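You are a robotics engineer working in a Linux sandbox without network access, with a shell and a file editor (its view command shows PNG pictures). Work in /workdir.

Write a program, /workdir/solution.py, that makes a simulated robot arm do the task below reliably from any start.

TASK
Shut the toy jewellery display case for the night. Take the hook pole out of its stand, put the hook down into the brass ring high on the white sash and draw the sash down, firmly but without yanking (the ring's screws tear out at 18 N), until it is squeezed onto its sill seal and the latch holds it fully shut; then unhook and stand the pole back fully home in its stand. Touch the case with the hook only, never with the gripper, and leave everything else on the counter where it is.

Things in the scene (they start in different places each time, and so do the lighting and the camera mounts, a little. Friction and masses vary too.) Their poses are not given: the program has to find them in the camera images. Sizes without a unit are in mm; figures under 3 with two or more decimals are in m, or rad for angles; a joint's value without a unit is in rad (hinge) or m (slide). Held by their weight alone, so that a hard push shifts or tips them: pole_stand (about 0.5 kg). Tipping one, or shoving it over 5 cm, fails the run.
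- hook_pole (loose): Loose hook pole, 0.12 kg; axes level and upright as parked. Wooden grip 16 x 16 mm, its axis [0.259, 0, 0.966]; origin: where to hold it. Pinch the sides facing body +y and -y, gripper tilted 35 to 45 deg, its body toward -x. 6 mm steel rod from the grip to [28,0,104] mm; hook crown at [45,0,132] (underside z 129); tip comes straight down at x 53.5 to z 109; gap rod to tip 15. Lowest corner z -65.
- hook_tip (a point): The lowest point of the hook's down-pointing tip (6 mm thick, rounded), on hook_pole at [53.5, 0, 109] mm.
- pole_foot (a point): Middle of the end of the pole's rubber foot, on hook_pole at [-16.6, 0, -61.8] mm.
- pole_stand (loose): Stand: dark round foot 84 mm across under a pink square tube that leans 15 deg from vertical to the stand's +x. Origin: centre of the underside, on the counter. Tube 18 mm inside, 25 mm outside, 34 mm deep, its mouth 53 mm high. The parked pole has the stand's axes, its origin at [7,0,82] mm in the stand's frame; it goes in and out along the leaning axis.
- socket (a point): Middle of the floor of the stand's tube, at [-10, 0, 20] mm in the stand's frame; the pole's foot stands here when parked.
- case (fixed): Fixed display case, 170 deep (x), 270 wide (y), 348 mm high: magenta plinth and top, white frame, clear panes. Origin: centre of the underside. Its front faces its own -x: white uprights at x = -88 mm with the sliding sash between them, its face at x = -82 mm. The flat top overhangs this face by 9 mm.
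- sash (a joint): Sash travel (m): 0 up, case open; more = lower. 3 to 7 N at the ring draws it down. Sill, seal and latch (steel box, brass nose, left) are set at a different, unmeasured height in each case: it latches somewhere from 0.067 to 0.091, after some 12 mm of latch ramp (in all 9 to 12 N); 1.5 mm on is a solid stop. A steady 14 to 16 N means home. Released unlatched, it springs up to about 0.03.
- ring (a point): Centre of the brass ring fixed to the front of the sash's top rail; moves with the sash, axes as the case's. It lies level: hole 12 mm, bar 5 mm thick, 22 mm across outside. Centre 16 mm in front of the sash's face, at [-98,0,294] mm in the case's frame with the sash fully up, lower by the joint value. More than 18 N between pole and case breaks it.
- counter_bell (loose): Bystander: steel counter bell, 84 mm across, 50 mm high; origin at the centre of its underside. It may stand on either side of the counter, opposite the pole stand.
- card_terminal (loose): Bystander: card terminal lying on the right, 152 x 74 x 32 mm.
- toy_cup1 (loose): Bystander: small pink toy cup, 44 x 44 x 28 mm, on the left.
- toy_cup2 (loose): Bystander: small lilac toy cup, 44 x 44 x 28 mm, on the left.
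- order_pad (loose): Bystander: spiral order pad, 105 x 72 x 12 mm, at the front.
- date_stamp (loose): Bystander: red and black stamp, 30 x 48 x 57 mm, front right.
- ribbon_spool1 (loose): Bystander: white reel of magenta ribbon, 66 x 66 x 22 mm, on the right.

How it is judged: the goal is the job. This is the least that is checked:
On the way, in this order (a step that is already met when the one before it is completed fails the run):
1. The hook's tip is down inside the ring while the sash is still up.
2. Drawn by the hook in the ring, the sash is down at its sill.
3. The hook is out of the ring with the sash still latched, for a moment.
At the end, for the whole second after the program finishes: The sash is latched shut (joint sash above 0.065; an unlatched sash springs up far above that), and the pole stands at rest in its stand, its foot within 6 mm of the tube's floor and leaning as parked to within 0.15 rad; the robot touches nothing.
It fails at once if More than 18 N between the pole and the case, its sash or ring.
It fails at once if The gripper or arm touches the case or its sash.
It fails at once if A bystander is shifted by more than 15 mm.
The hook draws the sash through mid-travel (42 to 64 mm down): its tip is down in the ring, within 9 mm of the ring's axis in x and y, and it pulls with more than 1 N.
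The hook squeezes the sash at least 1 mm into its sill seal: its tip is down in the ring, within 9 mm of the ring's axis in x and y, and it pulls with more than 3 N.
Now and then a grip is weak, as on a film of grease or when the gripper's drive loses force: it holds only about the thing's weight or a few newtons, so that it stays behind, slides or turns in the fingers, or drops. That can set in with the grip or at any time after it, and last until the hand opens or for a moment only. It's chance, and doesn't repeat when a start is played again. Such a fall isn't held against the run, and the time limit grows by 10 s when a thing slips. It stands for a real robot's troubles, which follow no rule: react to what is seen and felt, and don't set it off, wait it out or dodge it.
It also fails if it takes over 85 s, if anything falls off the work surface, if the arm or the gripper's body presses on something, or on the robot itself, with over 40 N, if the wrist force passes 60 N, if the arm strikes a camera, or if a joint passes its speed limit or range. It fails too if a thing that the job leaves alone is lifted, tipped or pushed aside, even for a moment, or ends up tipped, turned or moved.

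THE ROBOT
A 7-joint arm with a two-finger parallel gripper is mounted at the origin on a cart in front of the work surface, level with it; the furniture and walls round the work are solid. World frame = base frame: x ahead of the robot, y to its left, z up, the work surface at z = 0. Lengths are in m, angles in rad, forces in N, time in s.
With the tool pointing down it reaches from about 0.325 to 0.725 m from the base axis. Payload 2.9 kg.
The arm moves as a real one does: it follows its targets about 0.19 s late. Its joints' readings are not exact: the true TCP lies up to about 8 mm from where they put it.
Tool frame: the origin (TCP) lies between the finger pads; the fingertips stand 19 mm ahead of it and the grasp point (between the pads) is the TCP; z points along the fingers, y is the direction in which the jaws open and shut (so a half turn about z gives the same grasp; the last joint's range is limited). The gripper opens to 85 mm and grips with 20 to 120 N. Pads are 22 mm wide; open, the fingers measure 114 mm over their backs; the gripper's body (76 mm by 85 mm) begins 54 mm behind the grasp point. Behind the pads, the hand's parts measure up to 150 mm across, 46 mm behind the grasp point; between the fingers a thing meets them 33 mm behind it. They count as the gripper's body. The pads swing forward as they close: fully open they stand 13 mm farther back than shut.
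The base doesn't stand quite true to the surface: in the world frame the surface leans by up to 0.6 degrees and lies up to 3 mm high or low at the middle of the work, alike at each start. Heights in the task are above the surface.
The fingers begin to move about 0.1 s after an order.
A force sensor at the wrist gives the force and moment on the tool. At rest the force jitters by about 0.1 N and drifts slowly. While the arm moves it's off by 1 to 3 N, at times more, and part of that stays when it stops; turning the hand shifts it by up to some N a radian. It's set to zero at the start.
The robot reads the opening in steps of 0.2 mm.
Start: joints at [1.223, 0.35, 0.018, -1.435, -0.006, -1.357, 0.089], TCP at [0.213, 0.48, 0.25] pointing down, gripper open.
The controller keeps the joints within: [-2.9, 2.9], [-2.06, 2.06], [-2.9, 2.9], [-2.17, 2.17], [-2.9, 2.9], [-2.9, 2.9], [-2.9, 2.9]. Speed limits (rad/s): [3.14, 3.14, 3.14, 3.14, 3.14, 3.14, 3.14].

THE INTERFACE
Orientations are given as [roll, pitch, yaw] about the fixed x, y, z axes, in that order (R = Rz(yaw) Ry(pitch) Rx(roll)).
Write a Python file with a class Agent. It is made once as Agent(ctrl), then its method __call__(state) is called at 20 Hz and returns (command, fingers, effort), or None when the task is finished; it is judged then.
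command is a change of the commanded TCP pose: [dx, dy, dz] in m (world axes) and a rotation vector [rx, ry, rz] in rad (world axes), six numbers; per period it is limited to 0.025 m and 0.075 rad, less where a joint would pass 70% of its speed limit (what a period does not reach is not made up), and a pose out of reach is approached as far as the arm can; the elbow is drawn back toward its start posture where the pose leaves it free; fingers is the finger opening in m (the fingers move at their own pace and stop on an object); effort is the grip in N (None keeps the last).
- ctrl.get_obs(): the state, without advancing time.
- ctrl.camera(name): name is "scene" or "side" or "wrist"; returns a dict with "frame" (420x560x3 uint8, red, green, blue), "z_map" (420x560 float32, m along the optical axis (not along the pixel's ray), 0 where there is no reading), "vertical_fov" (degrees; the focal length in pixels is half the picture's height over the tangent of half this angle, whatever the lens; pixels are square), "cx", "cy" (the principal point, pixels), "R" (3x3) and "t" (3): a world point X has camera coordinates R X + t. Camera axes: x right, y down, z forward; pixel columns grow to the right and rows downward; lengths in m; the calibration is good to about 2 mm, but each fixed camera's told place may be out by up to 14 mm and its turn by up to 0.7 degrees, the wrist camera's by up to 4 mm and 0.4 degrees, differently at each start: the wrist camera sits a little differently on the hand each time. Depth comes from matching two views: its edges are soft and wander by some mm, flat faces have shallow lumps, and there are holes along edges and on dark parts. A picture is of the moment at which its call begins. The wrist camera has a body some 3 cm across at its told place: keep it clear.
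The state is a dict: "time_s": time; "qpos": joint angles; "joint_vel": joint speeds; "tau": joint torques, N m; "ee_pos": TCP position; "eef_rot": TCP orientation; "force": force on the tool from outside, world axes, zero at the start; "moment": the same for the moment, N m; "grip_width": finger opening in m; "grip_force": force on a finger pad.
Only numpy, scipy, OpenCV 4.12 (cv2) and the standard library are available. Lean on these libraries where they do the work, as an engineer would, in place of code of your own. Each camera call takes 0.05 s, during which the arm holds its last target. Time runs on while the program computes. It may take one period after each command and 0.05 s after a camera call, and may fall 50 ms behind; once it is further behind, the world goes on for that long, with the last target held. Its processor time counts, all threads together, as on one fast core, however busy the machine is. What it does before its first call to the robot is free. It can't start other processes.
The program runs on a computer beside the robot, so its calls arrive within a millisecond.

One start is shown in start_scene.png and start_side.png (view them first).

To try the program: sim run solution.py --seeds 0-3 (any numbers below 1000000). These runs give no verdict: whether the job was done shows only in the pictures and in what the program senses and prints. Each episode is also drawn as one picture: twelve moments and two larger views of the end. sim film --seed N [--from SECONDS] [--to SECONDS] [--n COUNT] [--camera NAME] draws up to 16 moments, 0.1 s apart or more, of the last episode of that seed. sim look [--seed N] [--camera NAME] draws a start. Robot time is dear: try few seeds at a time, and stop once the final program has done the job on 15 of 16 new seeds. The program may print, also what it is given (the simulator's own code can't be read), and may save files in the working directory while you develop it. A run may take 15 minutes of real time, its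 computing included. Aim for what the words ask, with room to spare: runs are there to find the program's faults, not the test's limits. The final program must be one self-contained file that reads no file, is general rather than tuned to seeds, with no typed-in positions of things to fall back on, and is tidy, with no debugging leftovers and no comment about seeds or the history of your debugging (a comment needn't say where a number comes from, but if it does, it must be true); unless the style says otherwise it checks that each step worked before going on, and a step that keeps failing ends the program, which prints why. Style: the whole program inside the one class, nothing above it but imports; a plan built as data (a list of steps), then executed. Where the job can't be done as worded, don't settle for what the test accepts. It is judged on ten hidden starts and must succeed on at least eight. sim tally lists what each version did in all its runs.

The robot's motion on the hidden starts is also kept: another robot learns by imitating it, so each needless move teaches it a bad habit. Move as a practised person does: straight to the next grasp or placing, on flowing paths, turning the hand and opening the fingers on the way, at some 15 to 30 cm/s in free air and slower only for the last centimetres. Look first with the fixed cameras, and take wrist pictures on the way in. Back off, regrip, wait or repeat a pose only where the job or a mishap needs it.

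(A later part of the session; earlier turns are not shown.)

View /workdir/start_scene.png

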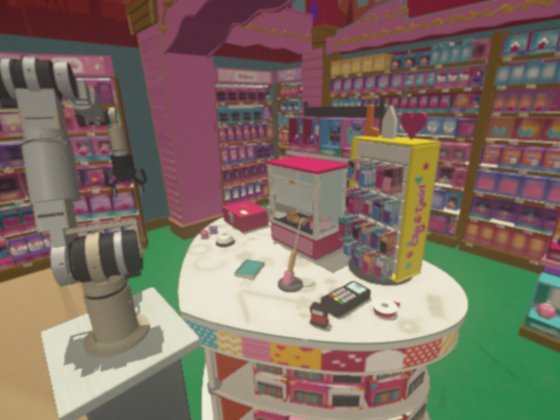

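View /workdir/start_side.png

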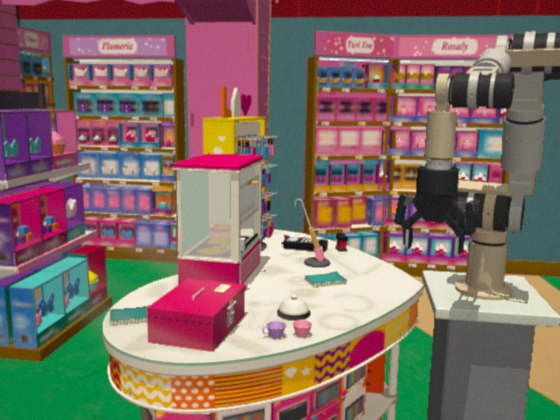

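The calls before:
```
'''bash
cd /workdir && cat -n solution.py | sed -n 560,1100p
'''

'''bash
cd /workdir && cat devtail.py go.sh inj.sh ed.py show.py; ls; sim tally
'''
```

```text
   560	    def case_distance(self, points):
   561	        """Distance from a box round the case; the latch and the ring stand out of its front."""
   562	        q = self.place(inv(self.case), points)
   563	        proud = ((q[:, 1] > 0.09) | (q[:, 2] > 0.18)) * 0.018
   564	        gap = np.c_[abs(q[:, 0]) - 0.091 - proud, abs(q[:, 1]) - 0.14, q[:, 2] - 0.355]
   565	        return norm(np.maximum(gap, 0), axis=1)
   566	
   567	    def room(self, tool, clutter, fingers=False):
   568	        """The hand's least distance from everything; negative if the arm cannot go there."""
   569	        wrist = self.place(tool, self.WRIST)
   570	        level_x = tool[:2, 0] + tool[:2, 2] * (tool[2, 0] / (1 - tool[2, 2]))
   571	        twist = level_x @ wrist[:2] / (norm(level_x) * norm(wrist[:2]))
   572	        if not 0.345 < norm(wrist - self.SHOULDER) < 0.78 or twist < -0.8:
   573	            return -1.0
   574	        spheres = self.HAND
   575	        if fingers:
   576	            tips = [[0, y, z, 0.012] for y in (-0.023, 0.023) for z in (0.006, -0.01)]
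   577	            spheres = np.vstack([spheres, tips])
   578	        centres, radii = self.place(tool, spheres[:, :3]), spheres[:, 3]
   579	        gaps = np.minimum(clutter.query(centres)[0], self.case_distance(centres) - 0.004) - radii
   580	        over = centres[:, 2] - radii - self.counter_height()
   581	        return min(gaps.min(), over[:len(self.HAND)].min())
   582	
   583	    def clear_of_case(self, path):
   584	        """The path, pushed back from the case's front where the hand or the pole comes close."""
   585	        spheres = np.vstack([self.HAND, [0, 0, 0, 0.03]])
   586	        if self.held is not None:
   587	            ends = self.place(self.held, np.array([self.TIP, self.CROWN, self.FOOT]))
   588	            spheres = np.vstack([spheres, np.c_[ends, [0.01] * 3]])
   589	        out = []
   590	        for tool in path[:-1]:
   591	            x, y, z = self.place(inv(self.case) @ tool, spheres[:, :3]).T
   592	            beside = np.maximum(abs(y) - 0.15, z - 0.37) - spheres[:, 3]
   593	            excess = np.max(x + spheres[:, 3] + 0.125 - 2 * np.maximum(beside, 0))
   594	            out.append(self.moved(tool, -max(0, excess) * self.case[:3, 0]))
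   595	        return out + path[-1:]
   596	
   597	    def route(self, goal):
   598	        """An arc to the goal, the higher the farther the hand goes and the more it turns."""
   599	        start = self.trail[-1]
   600	        gap = self.change(start, goal)
   601	        corner = start[:3, 3] + gap[:3] / 2 + self.UP * 0.08 * norm(gap[:3])
   602	        if norm(gap[3:]) < 0.6 and min(start[2, 3], goal[2, 3]) > 0.11:
   603	            return self.clear_of_case(self.curve(corner, goal))
   604	        top = max(start[2, 3], goal[2, 3], 0.12 + 0.17 * min(norm(gap[3:]), 1))
   605	        ends = [self.moved(T, self.UP * (top - T[2, 3])) for T in (start, goal)]
   606	        return self.clear_of_case([self.between(start, ends[0], 0.4)]
   607	                                  + [self.between(*ends, share) for share in np.linspace(0, 1, 8)]
   608	                                  + [self.between(goal, ends[1], 0.4), goal])
   609	
   610	    # ------------------------------------------------------------------ motion
   611	
   612	    def sense(self, state):
   613	        self.state, self.now = state, state["time_s"]
   614	        turn = Rotation.from_euler("xyz", state["eef_rot"]).as_rotvec()
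   615	        self.hand = self.pose(state["ee_pos"], turn)
   616	
   617	    def periods(self):
   618	        return max(1, round((self.now - self.sent_at) / self.DT))
   619	
   620	    def command(self):
   621	        """Steers for the mean of the last few targets, which rounds off starts, stops and corners.
   622	
   623	        `due` is where the lagging arm should be by now. The servo takes out a lasting error
   624	        slowly, and stiffens the arm in its own plane only: sideways it would set it swinging.
   625	        """
   626	        self.orders.extend([self.sent] * self.periods())
   627	        behind = self.LAG @ [self.change(self.sent, order) for order in self.orders]
   628	        self.due = self.moved(self.sent, behind[:3], behind[3:])
   629	        step = np.mean([self.change(self.sent, target) for target in self.trail], axis=0)
   630	        step /= max(1, norm(step[:3]) / 0.021, norm(step[3:]) / 0.065)
   631	        self.sent, self.sent_at = self.moved(self.sent, step[:3], step[3:]), self.now
   632	        error = self.change(self.hand, self.due)
   633	        shift, turn = np.split(error - self.error, 2)
   634	        self.error = error
   635	        # Error along a brisk motion is only a matter of timing.
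   636	        lasting = [e - way * (way @ e) / (way @ way + brisk ** 2) for e, way, brisk
   637	                   in zip(np.split(error, 2), np.split(behind, 2), (0.008, 0.02))]
   638	        self.errors.append(np.concatenate(lasting))
   639	        if not self.servo:
   640	            return step
   641	        side = np.cross(self.UP, self.hand[:3, 3]) / norm(self.hand[:2, 3])
   642	        in_plane = np.r_[shift - side * (side @ shift), side * (side @ turn)]
   643	        return step + 0.45 * in_plane + 0.06 * np.median(self.errors, axis=0)
   644	
   645	    def tick(self):
   646	        """Lets one period pass, minding that the pole stays in the fingers."""
   647	        yield
   648	        if self.held is not None and self.state["grip_width"] < 0.011:
   649	            self.held = None
   650	            raise self.Mishap("the grip has slid out of the fingers")
   651	
   652	    def glide(self, poses, speed):
   653	        """Runs through the poses at an even speed; the next motion follows on without a stop."""
   654	        start, targets, done = self.trail[-1], deque(), 1.0
   655	        for goal in poses:
   656	            gap = self.change(start, goal)
   657	            length = max(norm(gap[:3]) / speed, norm(gap[3:]) / min(1.0, 8 * speed)) / self.DT
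   658	            while done < length:
   659	                targets.append(self.between(start, goal, done / length))
   660	                done += 1
   661	            start, done = goal, done - length
   662	        targets.append(start)
   663	        while targets:
   664	            for _ in range(min(self.periods(), 2, len(targets))):
   665	                self.trail.append(targets.popleft())
   666	            yield from self.tick()
   667	            if norm(self.state["force"]) > np.median(norm(self.forces, axis=1)) + 8:
   668	                raise self.Mishap("bumped into something")
   669	
   670	    def curve(self, corner, goal):
   671	        """A Bezier curve from the present target to the goal, bent toward the corner."""
   672	        start = self.trail[-1]
   673	        bulge = corner - (start[:3, 3] + goal[:3, 3]) / 2
   674	        return [self.moved(self.between(start, goal, u), 2 * u * (1 - u) * bulge)
   675	                for u in np.linspace(0.1, 1, 10)]
   676	
   677	    def nudge(self, direction, speed):
   678	        """Moves for one period along the direction, giving way to forces across it."""
   679	        side = self.load() - (self.load() @ direction) * direction
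   680	        give = 0.0012 * side * max(0, 1 - 0.8 / max(norm(side), 1e-6))
   681	        shift = (speed * direction + give) * self.DT
   682	        self.trail.append(self.trail[-1])
   683	        self.trail.extend([self.moved(target, shift) for target in self.trail])
   684	        yield from self.tick()
   685	
   686	    def pause(self, seconds):
   687	        for _ in range(round(seconds / self.DT)):
   688	            self.trail.append(self.trail[-1])
   689	            yield from self.tick()
   690	
   691	    def settle(self, tolerance, seconds):
   692	        """Lets the arm catch up with its target."""
   693	        end = self.now + seconds
   694	        while norm(self.hand[:3, 3] - self.trail[-1][:3, 3]) > tolerance and self.now < end:
   695	            yield from self.pause(self.DT)
   696	
   697	    def halt(self):
   698	        self.trail.extend([self.due] * self.trail.maxlen)
   699	
   700	    def lift_tip(self):
   701	        """Lifts the tip straight up until it is above the ring."""
   702	        self.servo = True
   703	        deadline = self.now + 4
   704	        while self.tip_depth() > -0.004:
   705	            if self.tip_depth() < 0.006 and self.load()[2] > 2.5 and self.sash_travel() > 0.05:
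   706	                raise self.Mishap("the sash follows the hook up")
   707	            if self.load()[2] < -7 or self.now > deadline:
   708	                raise self.Mishap("the hook is caught in the ring")
   709	            yield from self.nudge(self.UP, 0.04)
   710	        self.support = None
   711	
   712	    def load(self):
   713	        return self.state["force"] - self.zero
   714	
   715	    def tare(self):
   716	        self.zero = np.median(self.forces, axis=0)
   717	
   718	    def point(self, on_pole):
   719	        return self.place(self.hand @ self.held, on_pole)
   720	
   721	    def tip_depth(self):
   722	        return self.ring[2, 3] - self.point(self.TIP)[2]
   723	
   724	    def sash_travel(self):
   725	        return self.counter_height() + self.RING[2] - self.HOOKED_DEPTH - self.point(self.TIP)[2]
   726	
   727	    def foot_in_stand(self):
   728	        """The foot's offset from the middle of the tube's floor, in the stand's axes."""
   729	        return self.place(inv(self.stand), self.point(self.FOOT)) - self.FOOT
   730	
   731	    # ------------------------------------------------------------------ perception
   732	
   733	    def picture(self, name):
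   734	        """A camera's picture as world points with colour classes."""
   735	        cam, hand, wrist = self.ctrl.camera(name), self.hand, name == "wrist"
   736	        self.sense(self.ctrl.get_obs())
   737	        depth = cam["z_map"]
   738	        focal = len(depth) / 2 / np.tan(np.radians(cam["vertical_fov"]) / 2)
   739	        lens = np.array([[focal, 0, cam["cx"]], [0, focal, cam["cy"]], [0, 0, 1]])
   740	        to_ray = inv(lens).T @ cam["R"]
   741	        eye = -cam["t"] @ cam["R"] - wrist * self.camera_offset * hand[:3, 1]
   742	        hsv = cv2.cvtColor(cam["frame"], cv2.COLOR_RGB2HSV)
   743	        tan = cv2.inRange(hsv, (8, 80, 30), (27, 255, 255)) > 0
   744	        pink = (cv2.inRange(hsv, (153, 60, 30), (180, 255, 255))
   745	                | cv2.inRange(hsv, (0, 60, 30), (3, 255, 255))) > 0
   746	        good, stride = depth > 0, 2 if wrist else 1
   747	        if wrist:
   748	            step = cv2.morphologyEx(depth, cv2.MORPH_GRADIENT, np.ones((3, 3)))
   749	            good &= step < 0.003 + 0.03 * depth
   750	        good = good[::stride, ::stride]
   751	        v, u = np.array(np.nonzero(good)) * stride
   752	        points = np.c_[u, v, np.ones(len(u))] @ to_ray * depth[v, u, None] + eye
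   753	        return SimpleNamespace(points=points, tan=tan[v, u], pink=pink[v, u], sat=hsv[v, u, 1],
   754	                               good=good, depth=depth, tan_image=tan, pink_image=pink,
   755	                               hand=hand, eye=eye, to_ray=to_ray)
   756	
   757	    @staticmethod
   758	    def blobs(pic, mask):
   759	        """The points of the mask's connected regions, largest first."""
   760	        image = np.zeros(pic.good.shape, np.uint8)
   761	        image[pic.good] = mask
   762	        _, labels, stats, _ = cv2.connectedComponentsWithStats(image)
   763	        labels, sizes, points = labels[pic.good][mask], stats[:, cv2.CC_STAT_AREA], pic.points[mask]
   764	        return [points[labels == k] for k in np.argsort(-sizes) if k and sizes[k] >= 15]
   765	
   766	    @staticmethod
   767	    def heights(pic):
   768	        """The points' heights above the counter as this picture shows it."""
   769	        x, y, z = pic.points.T
   770	        flat = pic.points[(abs(z) < 0.04) & (x > 0.2) & (np.hypot(x, y) < 0.8) & (pic.sat < 60)][::8]
   771	        if len(flat) < 50:
   772	            return z
   773	        basis = np.c_[flat[:, :2], np.ones(len(flat))]
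   774	        keep = abs(flat[:, 2] - np.median(flat[:, 2])) < 0.015
   775	        for band in (0.008, 0.004, 0.003, 0.003):
   776	            plane = np.linalg.lstsq(basis[keep], flat[keep, 2], rcond=None)[0]
   777	            keep = abs(basis @ plane - flat[:, 2]) < band
   778	        return z - pic.points[:, :2] @ plane[:2] - plane[2]
   779	
   780	    def beyond_hand(self, pic):
   781	        tool = self.place(inv(pic.hand), pic.points)
   782	        return (tool[:, 2] > 0.024) | ((tool[:, 0] > 0.022) & (tool[:, 2] > -0.05)) | (tool[:, 0] > 0.045)
   783	
   784	    def find_case(self):
   785	        """Fits the case's outline round the points of its magenta top."""
   786	        tops = []
   787	        for pic in self.views:
   788	            x, y, z = pic.points.T
   789	            mask = pic.pink & (pic.sat > 130) & (abs(z - 0.345) < 0.012) & (np.hypot(x, y) < 1.0)
   790	            tops += self.blobs(pic, mask)[:1]
   791	        if not tops:
   792	            raise self.Miss("the case is not in sight")
   793	        top = np.vstack([self.thin(points[:, :2], 300) for points in tops])
   794	
   795	        def overhang(x):
   796	            q = (top - x[:2]) @ Rotation.from_euler("z", x[2]).as_matrix()[:2, :2]
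   797	            return np.maximum(abs(q) - [0.085, 0.135], 0).ravel()
   798	
   799	        x = least_squares(overhang, np.r_[np.median(top, axis=0), 0], loss="cauchy", f_scale=0.01).x
   800	        return self.pose((x[0], x[1], 0), self.UP * x[2])
   801	
   802	    def find_parked_pole(self):
   803	        """Looks for something wooden that stands free on something pink."""
   804	        found = []
   805	        for pic in self.views:
   806	            x, y, z = pic.points.T
   807	            near = (x > 0.2) & (np.hypot(x, y) < 0.8)
   808	            tube = pic.points[near & pic.pink & (z > 0.02) & (z < 0.055)]
   809	            high = pic.points[near & (z > 0.07) & (z < 0.3)]
   810	            for grip in self.blobs(pic, near & pic.tan & (z > 0.05) & (z < 0.135)):
   811	                middle = np.median(grip, axis=0)
   812	                reach = norm(high[:, :2] - middle[:2], axis=1)
   813	                crowd = np.sum((reach > 0.04) & (reach < 0.07))
   814	                below = np.sum(norm(tube[:, :2] - middle[:2], axis=1) < 0.035)
   815	                if below > 15 and grip[:, 2].min() < 0.065:
   816	                    found.append((min(below, len(grip)) / (10 + crowd), middle))
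   817	        if not found:
   818	            raise self.Miss("the pole is not in sight")
   819	        best = max(found, key=lambda item: item[0])[1]
   820	        middle = np.mean([m for _, m in found if norm(m - best) < 0.05], axis=0)
   821	        return self.pose((middle[0], middle[1], self.PARKED_HEIGHT))
< truncated lines 263-279 >
...0.055)
   839	        if grip.sum() < 25:
   840	            raise self.Mishap("the wrist camera does not see the pole")
   841	        shift = np.r_[np.median(q[grip, :2], axis=0) + [0.003, 0], 0]
   842	        off = norm((q - shift) @ self.ACROSS, axis=1)
   843	        parts = [(points[grip & (off < 0.025)], self.grip_distance),
   844	                 (points[~tan & ~pink & (q[:, 2] > 0.05) & (off < 0.05)], self.wire_distance),
   845	                 (points[pink & (q[:, 2] < -0.015) & (off < 0.03)], self.tube_distance)]
   846	        # Start from behind the points, so that the shapes settle on them with their near sides.
   847	        self.pole, match = self.fit(self.pole @ self.pose(shift + [0.004, 0, 0], (0, 0.07, 0)),
   848	                                    [(self.thin(points, 70), shape) for points, shape in parts],
   849	                                    [0.01, 0.01, 0.01, 0.003, 0.03, 0.3], (0.004, 0.001))
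   850	        self.note("rough", self.pole, match)
   851	        mouth = self.TUBE_MOUTH * self.AXIS
   852	        self.stand = self.pose(self.place(self.pole, mouth), self.UP * self.yaw(self.pole)) @ self.pose(-mouth)
   853	
   854	    def see_stand(self, pic, slack):
   855	        """Fits the tube to its depth points and its outline, even if only a corner shows."""
   856	        u, v, depth = (self.place(self.stand, self.TUBE_MOUTH * self.AXIS) - pic.eye) @ inv(pic.to_ray)
   857	        window = np.zeros(pic.depth.shape, np.uint8)
   858	        cv2.circle(window, (round(u / depth), round(v / depth)),
   859	                   round(0.03 / depth / norm(pic.to_ray[0])), 1, -1)
   860	        square = np.ones((3, 3), np.uint8)
   861	        in_front = ((pic.depth > 0) & (pic.depth < depth - 0.012)) | pic.tan_image
   862	        edge = cv2.morphologyEx(pic.pink_image.astype(np.uint8), cv2.MORPH_GRADIENT, square)
   863	        v, u = np.nonzero(window & edge & ~cv2.dilate(in_front.astype(np.uint8), square))
   864	        if len(u) < 30:
   865	            return
   866	        rays = self.thin(np.c_[u, v, np.ones(len(u))] @ pic.to_ray, 150)
   867	        tube = pic.points[pic.pink]
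   868	        tube = tube[self.tube_distance(self.place(inv(self.stand), tube)) < 0.01]
   869	        parts = [(self.thin(tube, 60), self.tube_distance),
   870	                 (np.vstack([pic.eye, pic.eye + rays]), self.tube_outline)]
   871	        stand, match = self.fit(self.stand, parts, slack, (0.002, 0.0007))
   872	        self.note("stand", stand, (match, len(u), len(tube)))
   873	        if match > 0.6:
   874	            self.stand = stand
   875	
   876	    def see_case(self, pic):
   877	        """Corrects the case's pose from the front of its plinth, if that is in the picture."""
   878	        points = pic.points[pic.pink]
   879	        x, y, z = self.place(inv(self.case), points).T
   880	        front = (abs(x + 0.088) < 0.03) & (abs(y) < 0.11) & (z > 0.025) & (z < 0.08)
   881	        if front.sum() > 100 and np.ptp(y[front]) > 0.1:
   882	            case, match = self.fit(self.case, [(self.thin(points[front], 150), lambda q: q[:, 0] + 0.088)],
   883	                                   [0.02, 0, 0, 0, 0, 0.05], (0.004, 0.001))
   884	            self.note("case", case, match)
   885	            if match > 0.6:
   886	                self.case = case
   887	
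   888	    def see_ring(self, pic, window):
   889	        """Fits the ring to the brass points near where it is expected."""
   890	        brass = pic.points[pic.tan]
   891	        q = self.place(inv(self.ring), brass)
   892	        q = q[(norm(q, axis=1) < window) & (self.grip_distance(
   893	            self.place(inv(pic.hand @ self.held), brass)) > 0.01)]
   894	        if len(q) < 60:
   895	            return False
   896	        front = q[q[:, 0] < np.percentile(q[:, 0], 3) + 0.012]
   897	        shift = np.median(front, axis=0) + [0.006, 0, -0.002]
   898	        bar = q[((q - shift)[:, 0] < 0.008) & (norm(q - shift, axis=1) < 0.02)]
   899	        if len(bar) < 50 or np.ptp(bar[:, :2], axis=0).min() < 0.01:
   900	            return False
   901	        ring, match = self.fit(self.ring @ self.pose(shift),
   902	                               [(self.place(self.ring, self.thin(bar, 150)), self.ring_distance)],
   903	                               [0.01, 0.01, 0.01, 0, 0, 0], (0.004, 0.001))
   904	        self.note("ring", ring, (match, len(bar)))
   905	        if match < 0.8:
   906	            return False
   907	        self.ring = ring
   908	        self.case[:2, 3] = self.place(ring, -self.RING)[:2]
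   909	        return True
   910	
   911	    def see_pole(self):
   912	        """Searches a fresh wrist picture for the pole when it is not in the hand."""
   913	        self.seen = self.picture("wrist")
   914	        self.see_case(self.seen)
   915	        pole = self.find_pole(self.seen)
   916	        if pole is not None:
   917	            self.pole = pole
   918	        return pole is not None
   919	
   920	    def see_held_pole(self, allowed):
   921	        """Measures the pole in the hand; a mishap if an end has moved more than allowed."""
   922	        pic = self.picture("wrist")
   923	        pole, match = self.refine_pole(pic, pic.hand @ self.held, [0.005] * 3 + [0.04] * 3)
   924	        if match < 0.8:
   925	            self.halt()
   926	            self.pole = pic.hand @ self.held
   927	            pole = self.find_pole(pic)
   928	        if pole is None or self.grip_distance(self.place(inv(pole), pic.hand[None, :3, 3]))[0] > 0.025:
   929	            raise self.Lost("the pole is not seen in the hand")
   930	        seen = inv(pic.hand) @ pole
   931	        self.sightings = self.sightings + 1 if self.apart(seen, self.held) < 0.0035 else 1
   932	        self.pole, self.held = pole, self.between(self.held, seen, 1 / min(self.sightings, 8))
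   933	        slip = self.apart(self.held, self.gripped)
   934	        self.note("held", self.grasp() @ self.held, (match, slip * 1000, self.sightings))
   935	        if slip > allowed:
   936	            raise self.Mishap(f"the pole has slipped {slip * 1000:.0f} mm in the fingers")
   937	        return pic
   938	
   939	    def apart(self, a, b):
   940	        ends = np.array([self.TIP, self.FOOT])
   941	        return norm(self.place(a, ends) - self.place(b, ends), axis=1).max()
   942	
   943	    def wire_candidates(self, pic):
   944	        return ~pic.tan & ~pic.pink & self.beyond_hand(pic) & (
   945	            pic.points[:, 2] > self.counter_height() + 0.003)
   946	
   947	    def refine_pole(self, pic, guess, slack):
   948	        """Fits the pole to the points near the guess; returns the pose and how well it matches."""
   949	        q = self.place(inv(guess), pic.points)
   950	        near = np.flatnonzero((abs(q[:, 1]) < 0.02) & (abs(q[:, 0] - 0.018) < 0.06))
   951	        q, tan = q[near], pic.tan[near]
   952	        grip = tan & (self.bar_distance(q, -0.07, 0.09, 0.008) < 0.012)
   953	        if grip.sum() < 15:
   954	            return guess, 0.0
   955	        slide = (np.percentile(q[grip] @ self.AXIS, 98) - self.FERRULE_TOP) * self.AXIS
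   956	        bare = self.wire_candidates(pic)[near] & ((q - slide) @ self.AXIS > self.FERRULE_TOP)
   957	        wire = near[bare][self.wire_distance(q[bare] - slide) < 0.011]
   958	        if len(wire) < 8:
   959	            return guess, 0.0
   960	        parts = [(self.thin(pic.points[near[grip]], 90), self.grip_distance),
   961	                 (self.thin(pic.points[wire], 70), self.wire_distance)]
   962	        away = self.ACROSS @ (-self.place(inv(guess), pic.eye) @ self.ACROSS)
   963	        for push in (0.001, 0.008):
   964	            start = guess @ self.pose(slide + push * away / norm(away))
   965	            pole, match = self.fit(start, parts, slack, (0.001,), pic.eye)
   966	            if match > 0.85:
   967	                break
   968	        return pole, match
   969	
   970	    def find_pole(self, pic):
   971	        """Finds the pole in any attitude: its axis from the wood, its way round from the hook."""
   972	        q = self.place(inv(self.case), pic.points)
   973	        outside = (q[:, 0] < -0.089) | (abs(q[:, 1]) > 0.145)
   974	        wire = pic.points[outside & self.wire_candidates(pic) & (self.heights(pic) > 0.003)]
   975	        tree = cKDTree(wire)
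   976	        probes = np.vstack([np.linspace(self.WIRE[0], self.WIRE[1], 8)[1:], self.WIRE[2:]])
   977	        best, best_score = None, 0.4
   978	        for wood in self.blobs(pic, pic.tan & outside & (pic.points[:, 2] > -0.02))[:4]:
   979	            centre = wood.mean(axis=0)
   980	            axes = np.linalg.svd(wood - centre, full_matrices=False)[2]
   981	            length, width, _ = np.ptp((wood - centre) @ axes.T, axis=0)
   982	            if not 0.03 < length < 0.115 or width > 0.028:
   983	                continue
   984	            sight = (centre - pic.eye) - ((centre - pic.eye) @ axes[0]) * axes[0]
   985	            for axis in (axes[0], -axes[0]):
   986	                top = np.percentile((wood - centre) @ axis, 99)
   987	                origin = centre + 0.007 * sight / norm(sight) + (top - self.FERRULE_TOP) * axis
   988	                turn = Rotation.align_vectors([axis, sight], [self.AXIS, self.ACROSS[:, 0]])[0]
   989	                pole, match = self.fit(self.pose(origin, turn.as_rotvec()),
   990	                                       [(self.thin(wood, 120), self.grip_distance)],
   991	                                       [0.005] * 3 + [0.3] * 3, (0.003, 0.001))
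   992	                rod = self.place(pole, probes[:4])
   993	                if match < 0.7 or np.median(tree.query(rod)[0]) > 0.012:
   994	                    continue
   995	                pole, match = self.refine_pole(pic, pole, [0.005] * 3 + [0.1] * 3)
   996	                for side in range(4):
   997	                    turned = pole @ self.quarter_turns(side)
   998	                    gaps = tree.query(self.place(turned, probes))[0]
   999	                    score = (match * np.mean(np.exp(-(gaps / 0.006) ** 2))
  1000	                             - 0.01 * norm(self.change(self.pole, turned)[3:]))
  1001	                    if score > best_score:
  1002	                        best, best_score = turned, score
  1003	        if best is None:
  1004	            return None
  1005	        self.note("search", best, best_score)
  1006	        return self.refine_pole(pic, best, [0.005] * 3 + [0.1] * 3)[0]
  1007	
  1008	    def fit(self, guess, parts, slack, scales, eye=None):
  1009	        """Robust fit of shapes to points; `slack` says how freely each of the six axes may move.
  1010	
  1011	        Returns the pose and the share of the points that lie on their shape (on a side that
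  1012	        faces the eye, if one is given).
  1013	        """
  1014	        slack = np.array(slack, float)
  1015	        parts = [(self.place(inv(guess), points), shape) for points, shape in parts if len(points)]
  1016	
  1017	        def offset(x):
  1018	            return self.pose(x[:3] * slack[:3], x[3:] * slack[3:])
  1019	
  1020	        def misfit(x):
  1021	            T = offset(x)
  1022	            return np.concatenate([shape((q - T[:3, 3]) @ T[:3, :3]) for q, shape in parts])
  1023	
  1024	        x = np.zeros(6)
  1025	        for scale in scales:
  1026	            x = least_squares(lambda x: np.r_[np.arcsinh(2 * misfit(x) / scale) / 2, x], x,
  1027	                              loss="soft_l1", diff_step=1e-3, xtol=3e-3, ftol=3e-3, max_nfev=10).x
  1028	        gaps = misfit(x)
  1029	        match = abs(gaps) < 0.002
  1030	        if eye is not None:
  1031	            parts = [(q + 0.003 * (self.place(inv(guess), eye) - q), shape) for q, shape in parts]
  1032	            match &= misfit(x) > gaps
  1033	        return guess @ offset(x), match.mean()
  1034	
  1035	    @staticmethod
  1036	    def thin(points, count):
  1037	        return points[::max(1, len(points) // count)]
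  1038	
  1039	    def note(self, *args):
  1040	        pass
  1041	
  1042	    # ------------------------------------------------------------------ shapes, as signed distances
  1043	
  1044	    def bar_distance(self, q, low, high, half_width):
  1045	        d = np.c_[abs(q @ self.ACROSS) - half_width,
  1046	                  abs(q @ self.AXIS - (low + high) / 2) - (high - low) / 2]
  1047	        return norm(np.maximum(d, 0), axis=1) + np.minimum(d.max(axis=1), 0)
  1048	
  1049	    def grip_distance(self, q):
  1050	        return np.minimum(self.bar_distance(q, -0.064, 0.030, 0.008),
  1051	                          self.bar_distance(q, 0.028, self.FERRULE_TOP, 0.0065))
  1052	
  1053	    def wire_distance(self, q):
  1054	        run = np.diff(self.WIRE, axis=0)
  1055	        off = q[:, None] - self.WIRE[:-1]
  1056	        share = np.clip((off * run).sum(axis=2) / (run * run).sum(axis=1), 0, 1)
  1057	        return norm(off - share[..., None] * run, axis=2).min(axis=1) - 0.003
  1058	
  1059	    def tube_distance(self, q):
  1060	        return np.maximum(self.bar_distance(q, -0.070, self.TUBE_MOUTH, 0.0125),
  1061	                          -self.bar_distance(q, -0.064, 0.0, 0.009))
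  1062	
  1063	    def tube_outline(self, q):
  1064	        """By how much the sight lines from q[0] through the other points miss the tube's walls."""
  1065	        eye, rays = q[0], q[1:] - q[0]
  1066	        levels = self.TUBE_MOUTH - np.linspace(0, self.TUBE_DEPTH, 6)[:, None]
  1067	        reach = (levels - eye @ self.AXIS) / (rays @ self.AXIS)
  1068	        off = abs(eye @ self.ACROSS + reach[..., None] * (rays @ self.ACROSS)).max(axis=2)
  1069	        return np.maximum(off.min(axis=0) - 0.0125, 0.009 - off.max(axis=0))
  1070	
  1071	    @staticmethod
  1072	    def ring_distance(q):
  1073	        return np.hypot(np.hypot(q[:, 0], q[:, 1]) - 0.0085, q[:, 2]) - 0.0025
  1074	
  1075	    # ------------------------------------------------------------------ poses
  1076	
  1077	    @staticmethod
  1078	    def pose(position=(0, 0, 0), turn=(0, 0, 0)):
  1079	        T = np.eye(4)
  1080	        T[:3, :3], T[:3, 3] = Rotation.from_rotvec(turn).as_matrix(), position
  1081	        return T
  1082	
  1083	    @staticmethod
  1084	    def place(T, points):
  1085	        return points @ T[:3, :3].T + T[:3, 3]
  1086	
  1087	    @staticmethod
  1088	    def yaw(T):
  1089	        return np.arctan2(-T[0, 1], T[1, 1])
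  1090	
  1091	    @staticmethod
  1092	    def change(a, b):
  1093	        """The shift and the rotation vector, in world axes, that take pose a to pose b."""
  1094	        return np.r_[b[:3, 3] - a[:3, 3], Rotation.from_matrix(b[:3, :3] @ a[:3, :3].T).as_rotvec()]
  1095	
  1096	    def moved(self, T, shift, turn=(0, 0, 0)):
  1097	        out = self.pose(T[:3, 3] + shift, turn)
  1098	        out[:3, :3] = out[:3, :3] @ T[:3, :3]
  1099	        return out
  1100
```

```text

import pickle, time, os
Base=Agent
class Spy:
    def __init__(s,c,a): s.c=c; s.a=a
    def get_obs(s): return s.c.get_obs()
    def camera(s,n):
        r=s.c.camera(n); s.a.pics.append((n,r,s.a.state)); s.a.t0=time.process_time(); return r
class Agent(Base):
    VERB=False
    def __init__(s,ctrl):
        s.pics=[]; s.log=[]; s.notes=[]
        super().__init__(Spy(ctrl,s))
    def note(s,name,T=None,share=0):
        s.notes.append((s.now,name,T,share,len(s.pics)-1))
        if name=='stand' and share[0]>.9 and not s.VERB: return
        if name=='held' and share[1]<7 and share[0]>.9 and share[2]>1: return
        if T is None: print('%.2f'%s.now,name); return
        print('%.2f'%s.now,name,(T[:3,3]*1000).round(1),np.degrees(Rotation.from_matrix(T[:3,:3]).as_euler('xyz')).round(1),np.round(share,2),'pic',len(s.pics)-1,'cpu %.0f'%((time.process_time()-s.t0)*1000))
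    def __call__(s,st):
        try: r=super().__call__(st)
        except Exception:
            import traceback; traceback.print_exc(); r=None
        s.log.append((st,s.sent,s.due,s.fingers,getattr(s,'zero',None),getattr(s,'held',None)))
        if r is None:
            w=[round(l[0]['time_s'],2) for l in s.log if l[5] is not None and l[0]['grip_force']<50]
            if w: print('weak drive',w[0],w[-1],len(w))
            key=np.round(s.pics[0][1]['t'],6).tobytes().hex()[:6]
            pickle.dump((s.log,len(s.pics),s.notes),open('/workdir/data/run_%s.pkl'%key,'wb')); [pickle.dump(s.pics[k:k+30],open('/workdir/data/pic_%s_%d.pkl'%(key,k),'wb')) for k in range(0,len(s.pics),30)]; print('saved',key)
        return r
#!/bin/bash
cat solution.py devtail.py ${2:-} > dev.py; sim run dev.py --seeds $1
#!/bin/bash
# inj.sh name seeds step delay duration width
cat solution.py devtail.py > dev_$1.py
cat >> dev_$1.py <<EOF
Dev=Agent
class Agent(Dev):
    t_inj=None; over=False
    def $3(s):
        if s.t_inj is None: s.t_inj=s.now+$4
        return (yield from Dev.$3(s))
    def __call__(s,st):
        r=super().__call__(st)
        if r is not None and s.t_inj is not None and not s.over and s.now>=s.t_inj:
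            if s.now>s.t_inj+$5 or r[1]>0.03: s.over=True; print('%.2f injection ends'%s.now)
            else: r=(r[0],max(r[1],$6),r[2])
        return r
EOF
sim run dev_$1.py --seeds $2 > out_$1.txt 2>&1
s=open('/workdir/solution.py').read()
def cut(a,b,new):
    global s
    i=s.index(a); j=s.index(b,i) if b else len(s); s=s[:i]+new+s[j:]
def rep(a,b,n=1):
    global s
    assert s.count(a)>=1,a
    assert n==0 or s.count(a)==n,(a,s.count(a))
    s=s.replace(a,b)
def done(): open('/workdir/solution.py','w').write(s)
from util import *
import sys,os
from scipy.spatial.transform import Rotation as Ro
np.set_printoptions(linewidth=220,suppress=True)
def run(key=None):
    f=sorted(glob.glob('/workdir/data/run_%s*'%(key or '')),key=os.path.getmtime)[-1]
    log,n,notes=pickle.load(open(f,'rb'))
    return log,sum([pickle.load(open(f.replace('run_','pic_').replace('.pkl','_%d.pkl'%k),'rb')) for k in range(0,n,30)],[]),notes
def table(log,t0,t1,k=1):
    for s,sent,lag,f,z,h in [l for l in log if t0<=l[0]['time_s']<=t1][::k]:
        print('%.2f'%s['time_s'],(s['ee_pos']*1000).round(1),'e',((s['ee_pos']-lag[:3,3])*1000).round(1),'F',(s['force']-(z if z is not None else 0)).round(1),'M',s['moment'].round(2),'g %.1f %.0f'%(s['grip_width']*1000,s['grip_force']),s['qpos'].round(2)[[0,2,3,4,5]])
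def sheet(pics,idx,name='a.png',cols=4,depth=False):
    ims=[]
    for i in idx:
        c=pics[i][1]; im=np.clip(c['frame']*1.4,0,255).astype(np.uint8); cv2.putText(im,str(i),(5,25),0,.8,(255,255,0),2); ims.append(im)
        if depth:
            z=c['z_map']; zz=cv2.applyColorMap(np.clip((z-.02)/.3*255,0,255).astype(np.uint8),cv2.COLORMAP_TURBO); zz[z==0]=0; ims.append(zz)
    while len(ims)%cols: ims.append(ims[0]*0)
    save(name,np.vstack([np.hstack(ims[r:r+cols]) for r in range(0,len(ims),cols)]))
if __name__=='__main__':
    log,pics,notes=run(sys.argv[4] if len(sys.argv)>4 else None); table(log,float(sys.argv[1]),float(sys.argv[2]),int(sys.argv[3]))
a.png
b.png
cap.py
coarse.py
data
dev.py
dev_a.py
dev_b.py
dev_c.py
dev_d.py
dev_e.py
devtail.py
ed.py
explore.py
go.sh
ident.py
inj.sh
kin.py
off.py
off2.py
off3.py
out_a.txt
out_b.txt
out_c.txt
out_d.txt
out_e.txt
pics
plot.py
scene_all.png
show.py
side_all.png
solution.py
start_scene.png
start_side.png
top.png
util.py
v1.py
w.png
z.png
versions 1-2: 13 runs
version 3, explore.py: 1 runs, on seeds 0; peak wrist force 2 N, highest fall 0 mm, largest shift of a thing to be left alone 0 mm
version 4, dev.py: 1 runs, on seeds 0; peak wrist force 25 N, highest fall 33 mm, largest shift of a thing to be left alone 0 mm
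version 5, dev.py: 2 runs, on seeds 0,5; peak wrist force 13 N, highest fall 0 mm, largest shift of a thing to be left alone 0 mm
version 6, dev.py: 4 runs, on seeds 1-4; peak wrist force 15 N, highest fall 10 mm, largest shift of a thing to be left alone 2 mm
version 7, dev.py: 3 runs, on seeds 1,4,7; peak wrist force 14 N, highest fall 0 mm, largest shift of a thing to be left alone 0 mm
version 8, dev.py: 4 runs, on seeds 6,8-10; peak wrist force 14 N, highest fall 0 mm, largest shift of a thing to be left alone 0 mm
version 9, dev_a.py: 1 runs, on seeds 10; peak wrist force 16 N, highest fall 0 mm, largest shift of a thing to be left alone 0 mm
version 10, dev_b.py: 1 runs, on seeds 6; peak wrist force 14 N, highest fall 0 mm, largest shift of a thing to be left alone 0 mm
version 11, dev_c.py: 1 runs, on seeds 2; peak wrist force 5 N, highest fall 108 mm, largest shift of a thing to be left alone 0 mm
version 12, dev_e.py: 1 runs, on seeds 9; peak wrist force 4 N, highest fall 36 mm, largest shift of a thing to be left alone 0 mm
version 13, dev_c.py: 1 runs, on seeds 2; peak wrist force 13 N, highest fall 97 mm, largest shift of a thing to be left alone 0 mm
version 14, dev_d.py: 1 runs, on seeds 8; peak wrist force 14 N, highest fall 58 mm, largest shift of a thing to be left alone 0 mm
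The program as it stands hasn't run.
```

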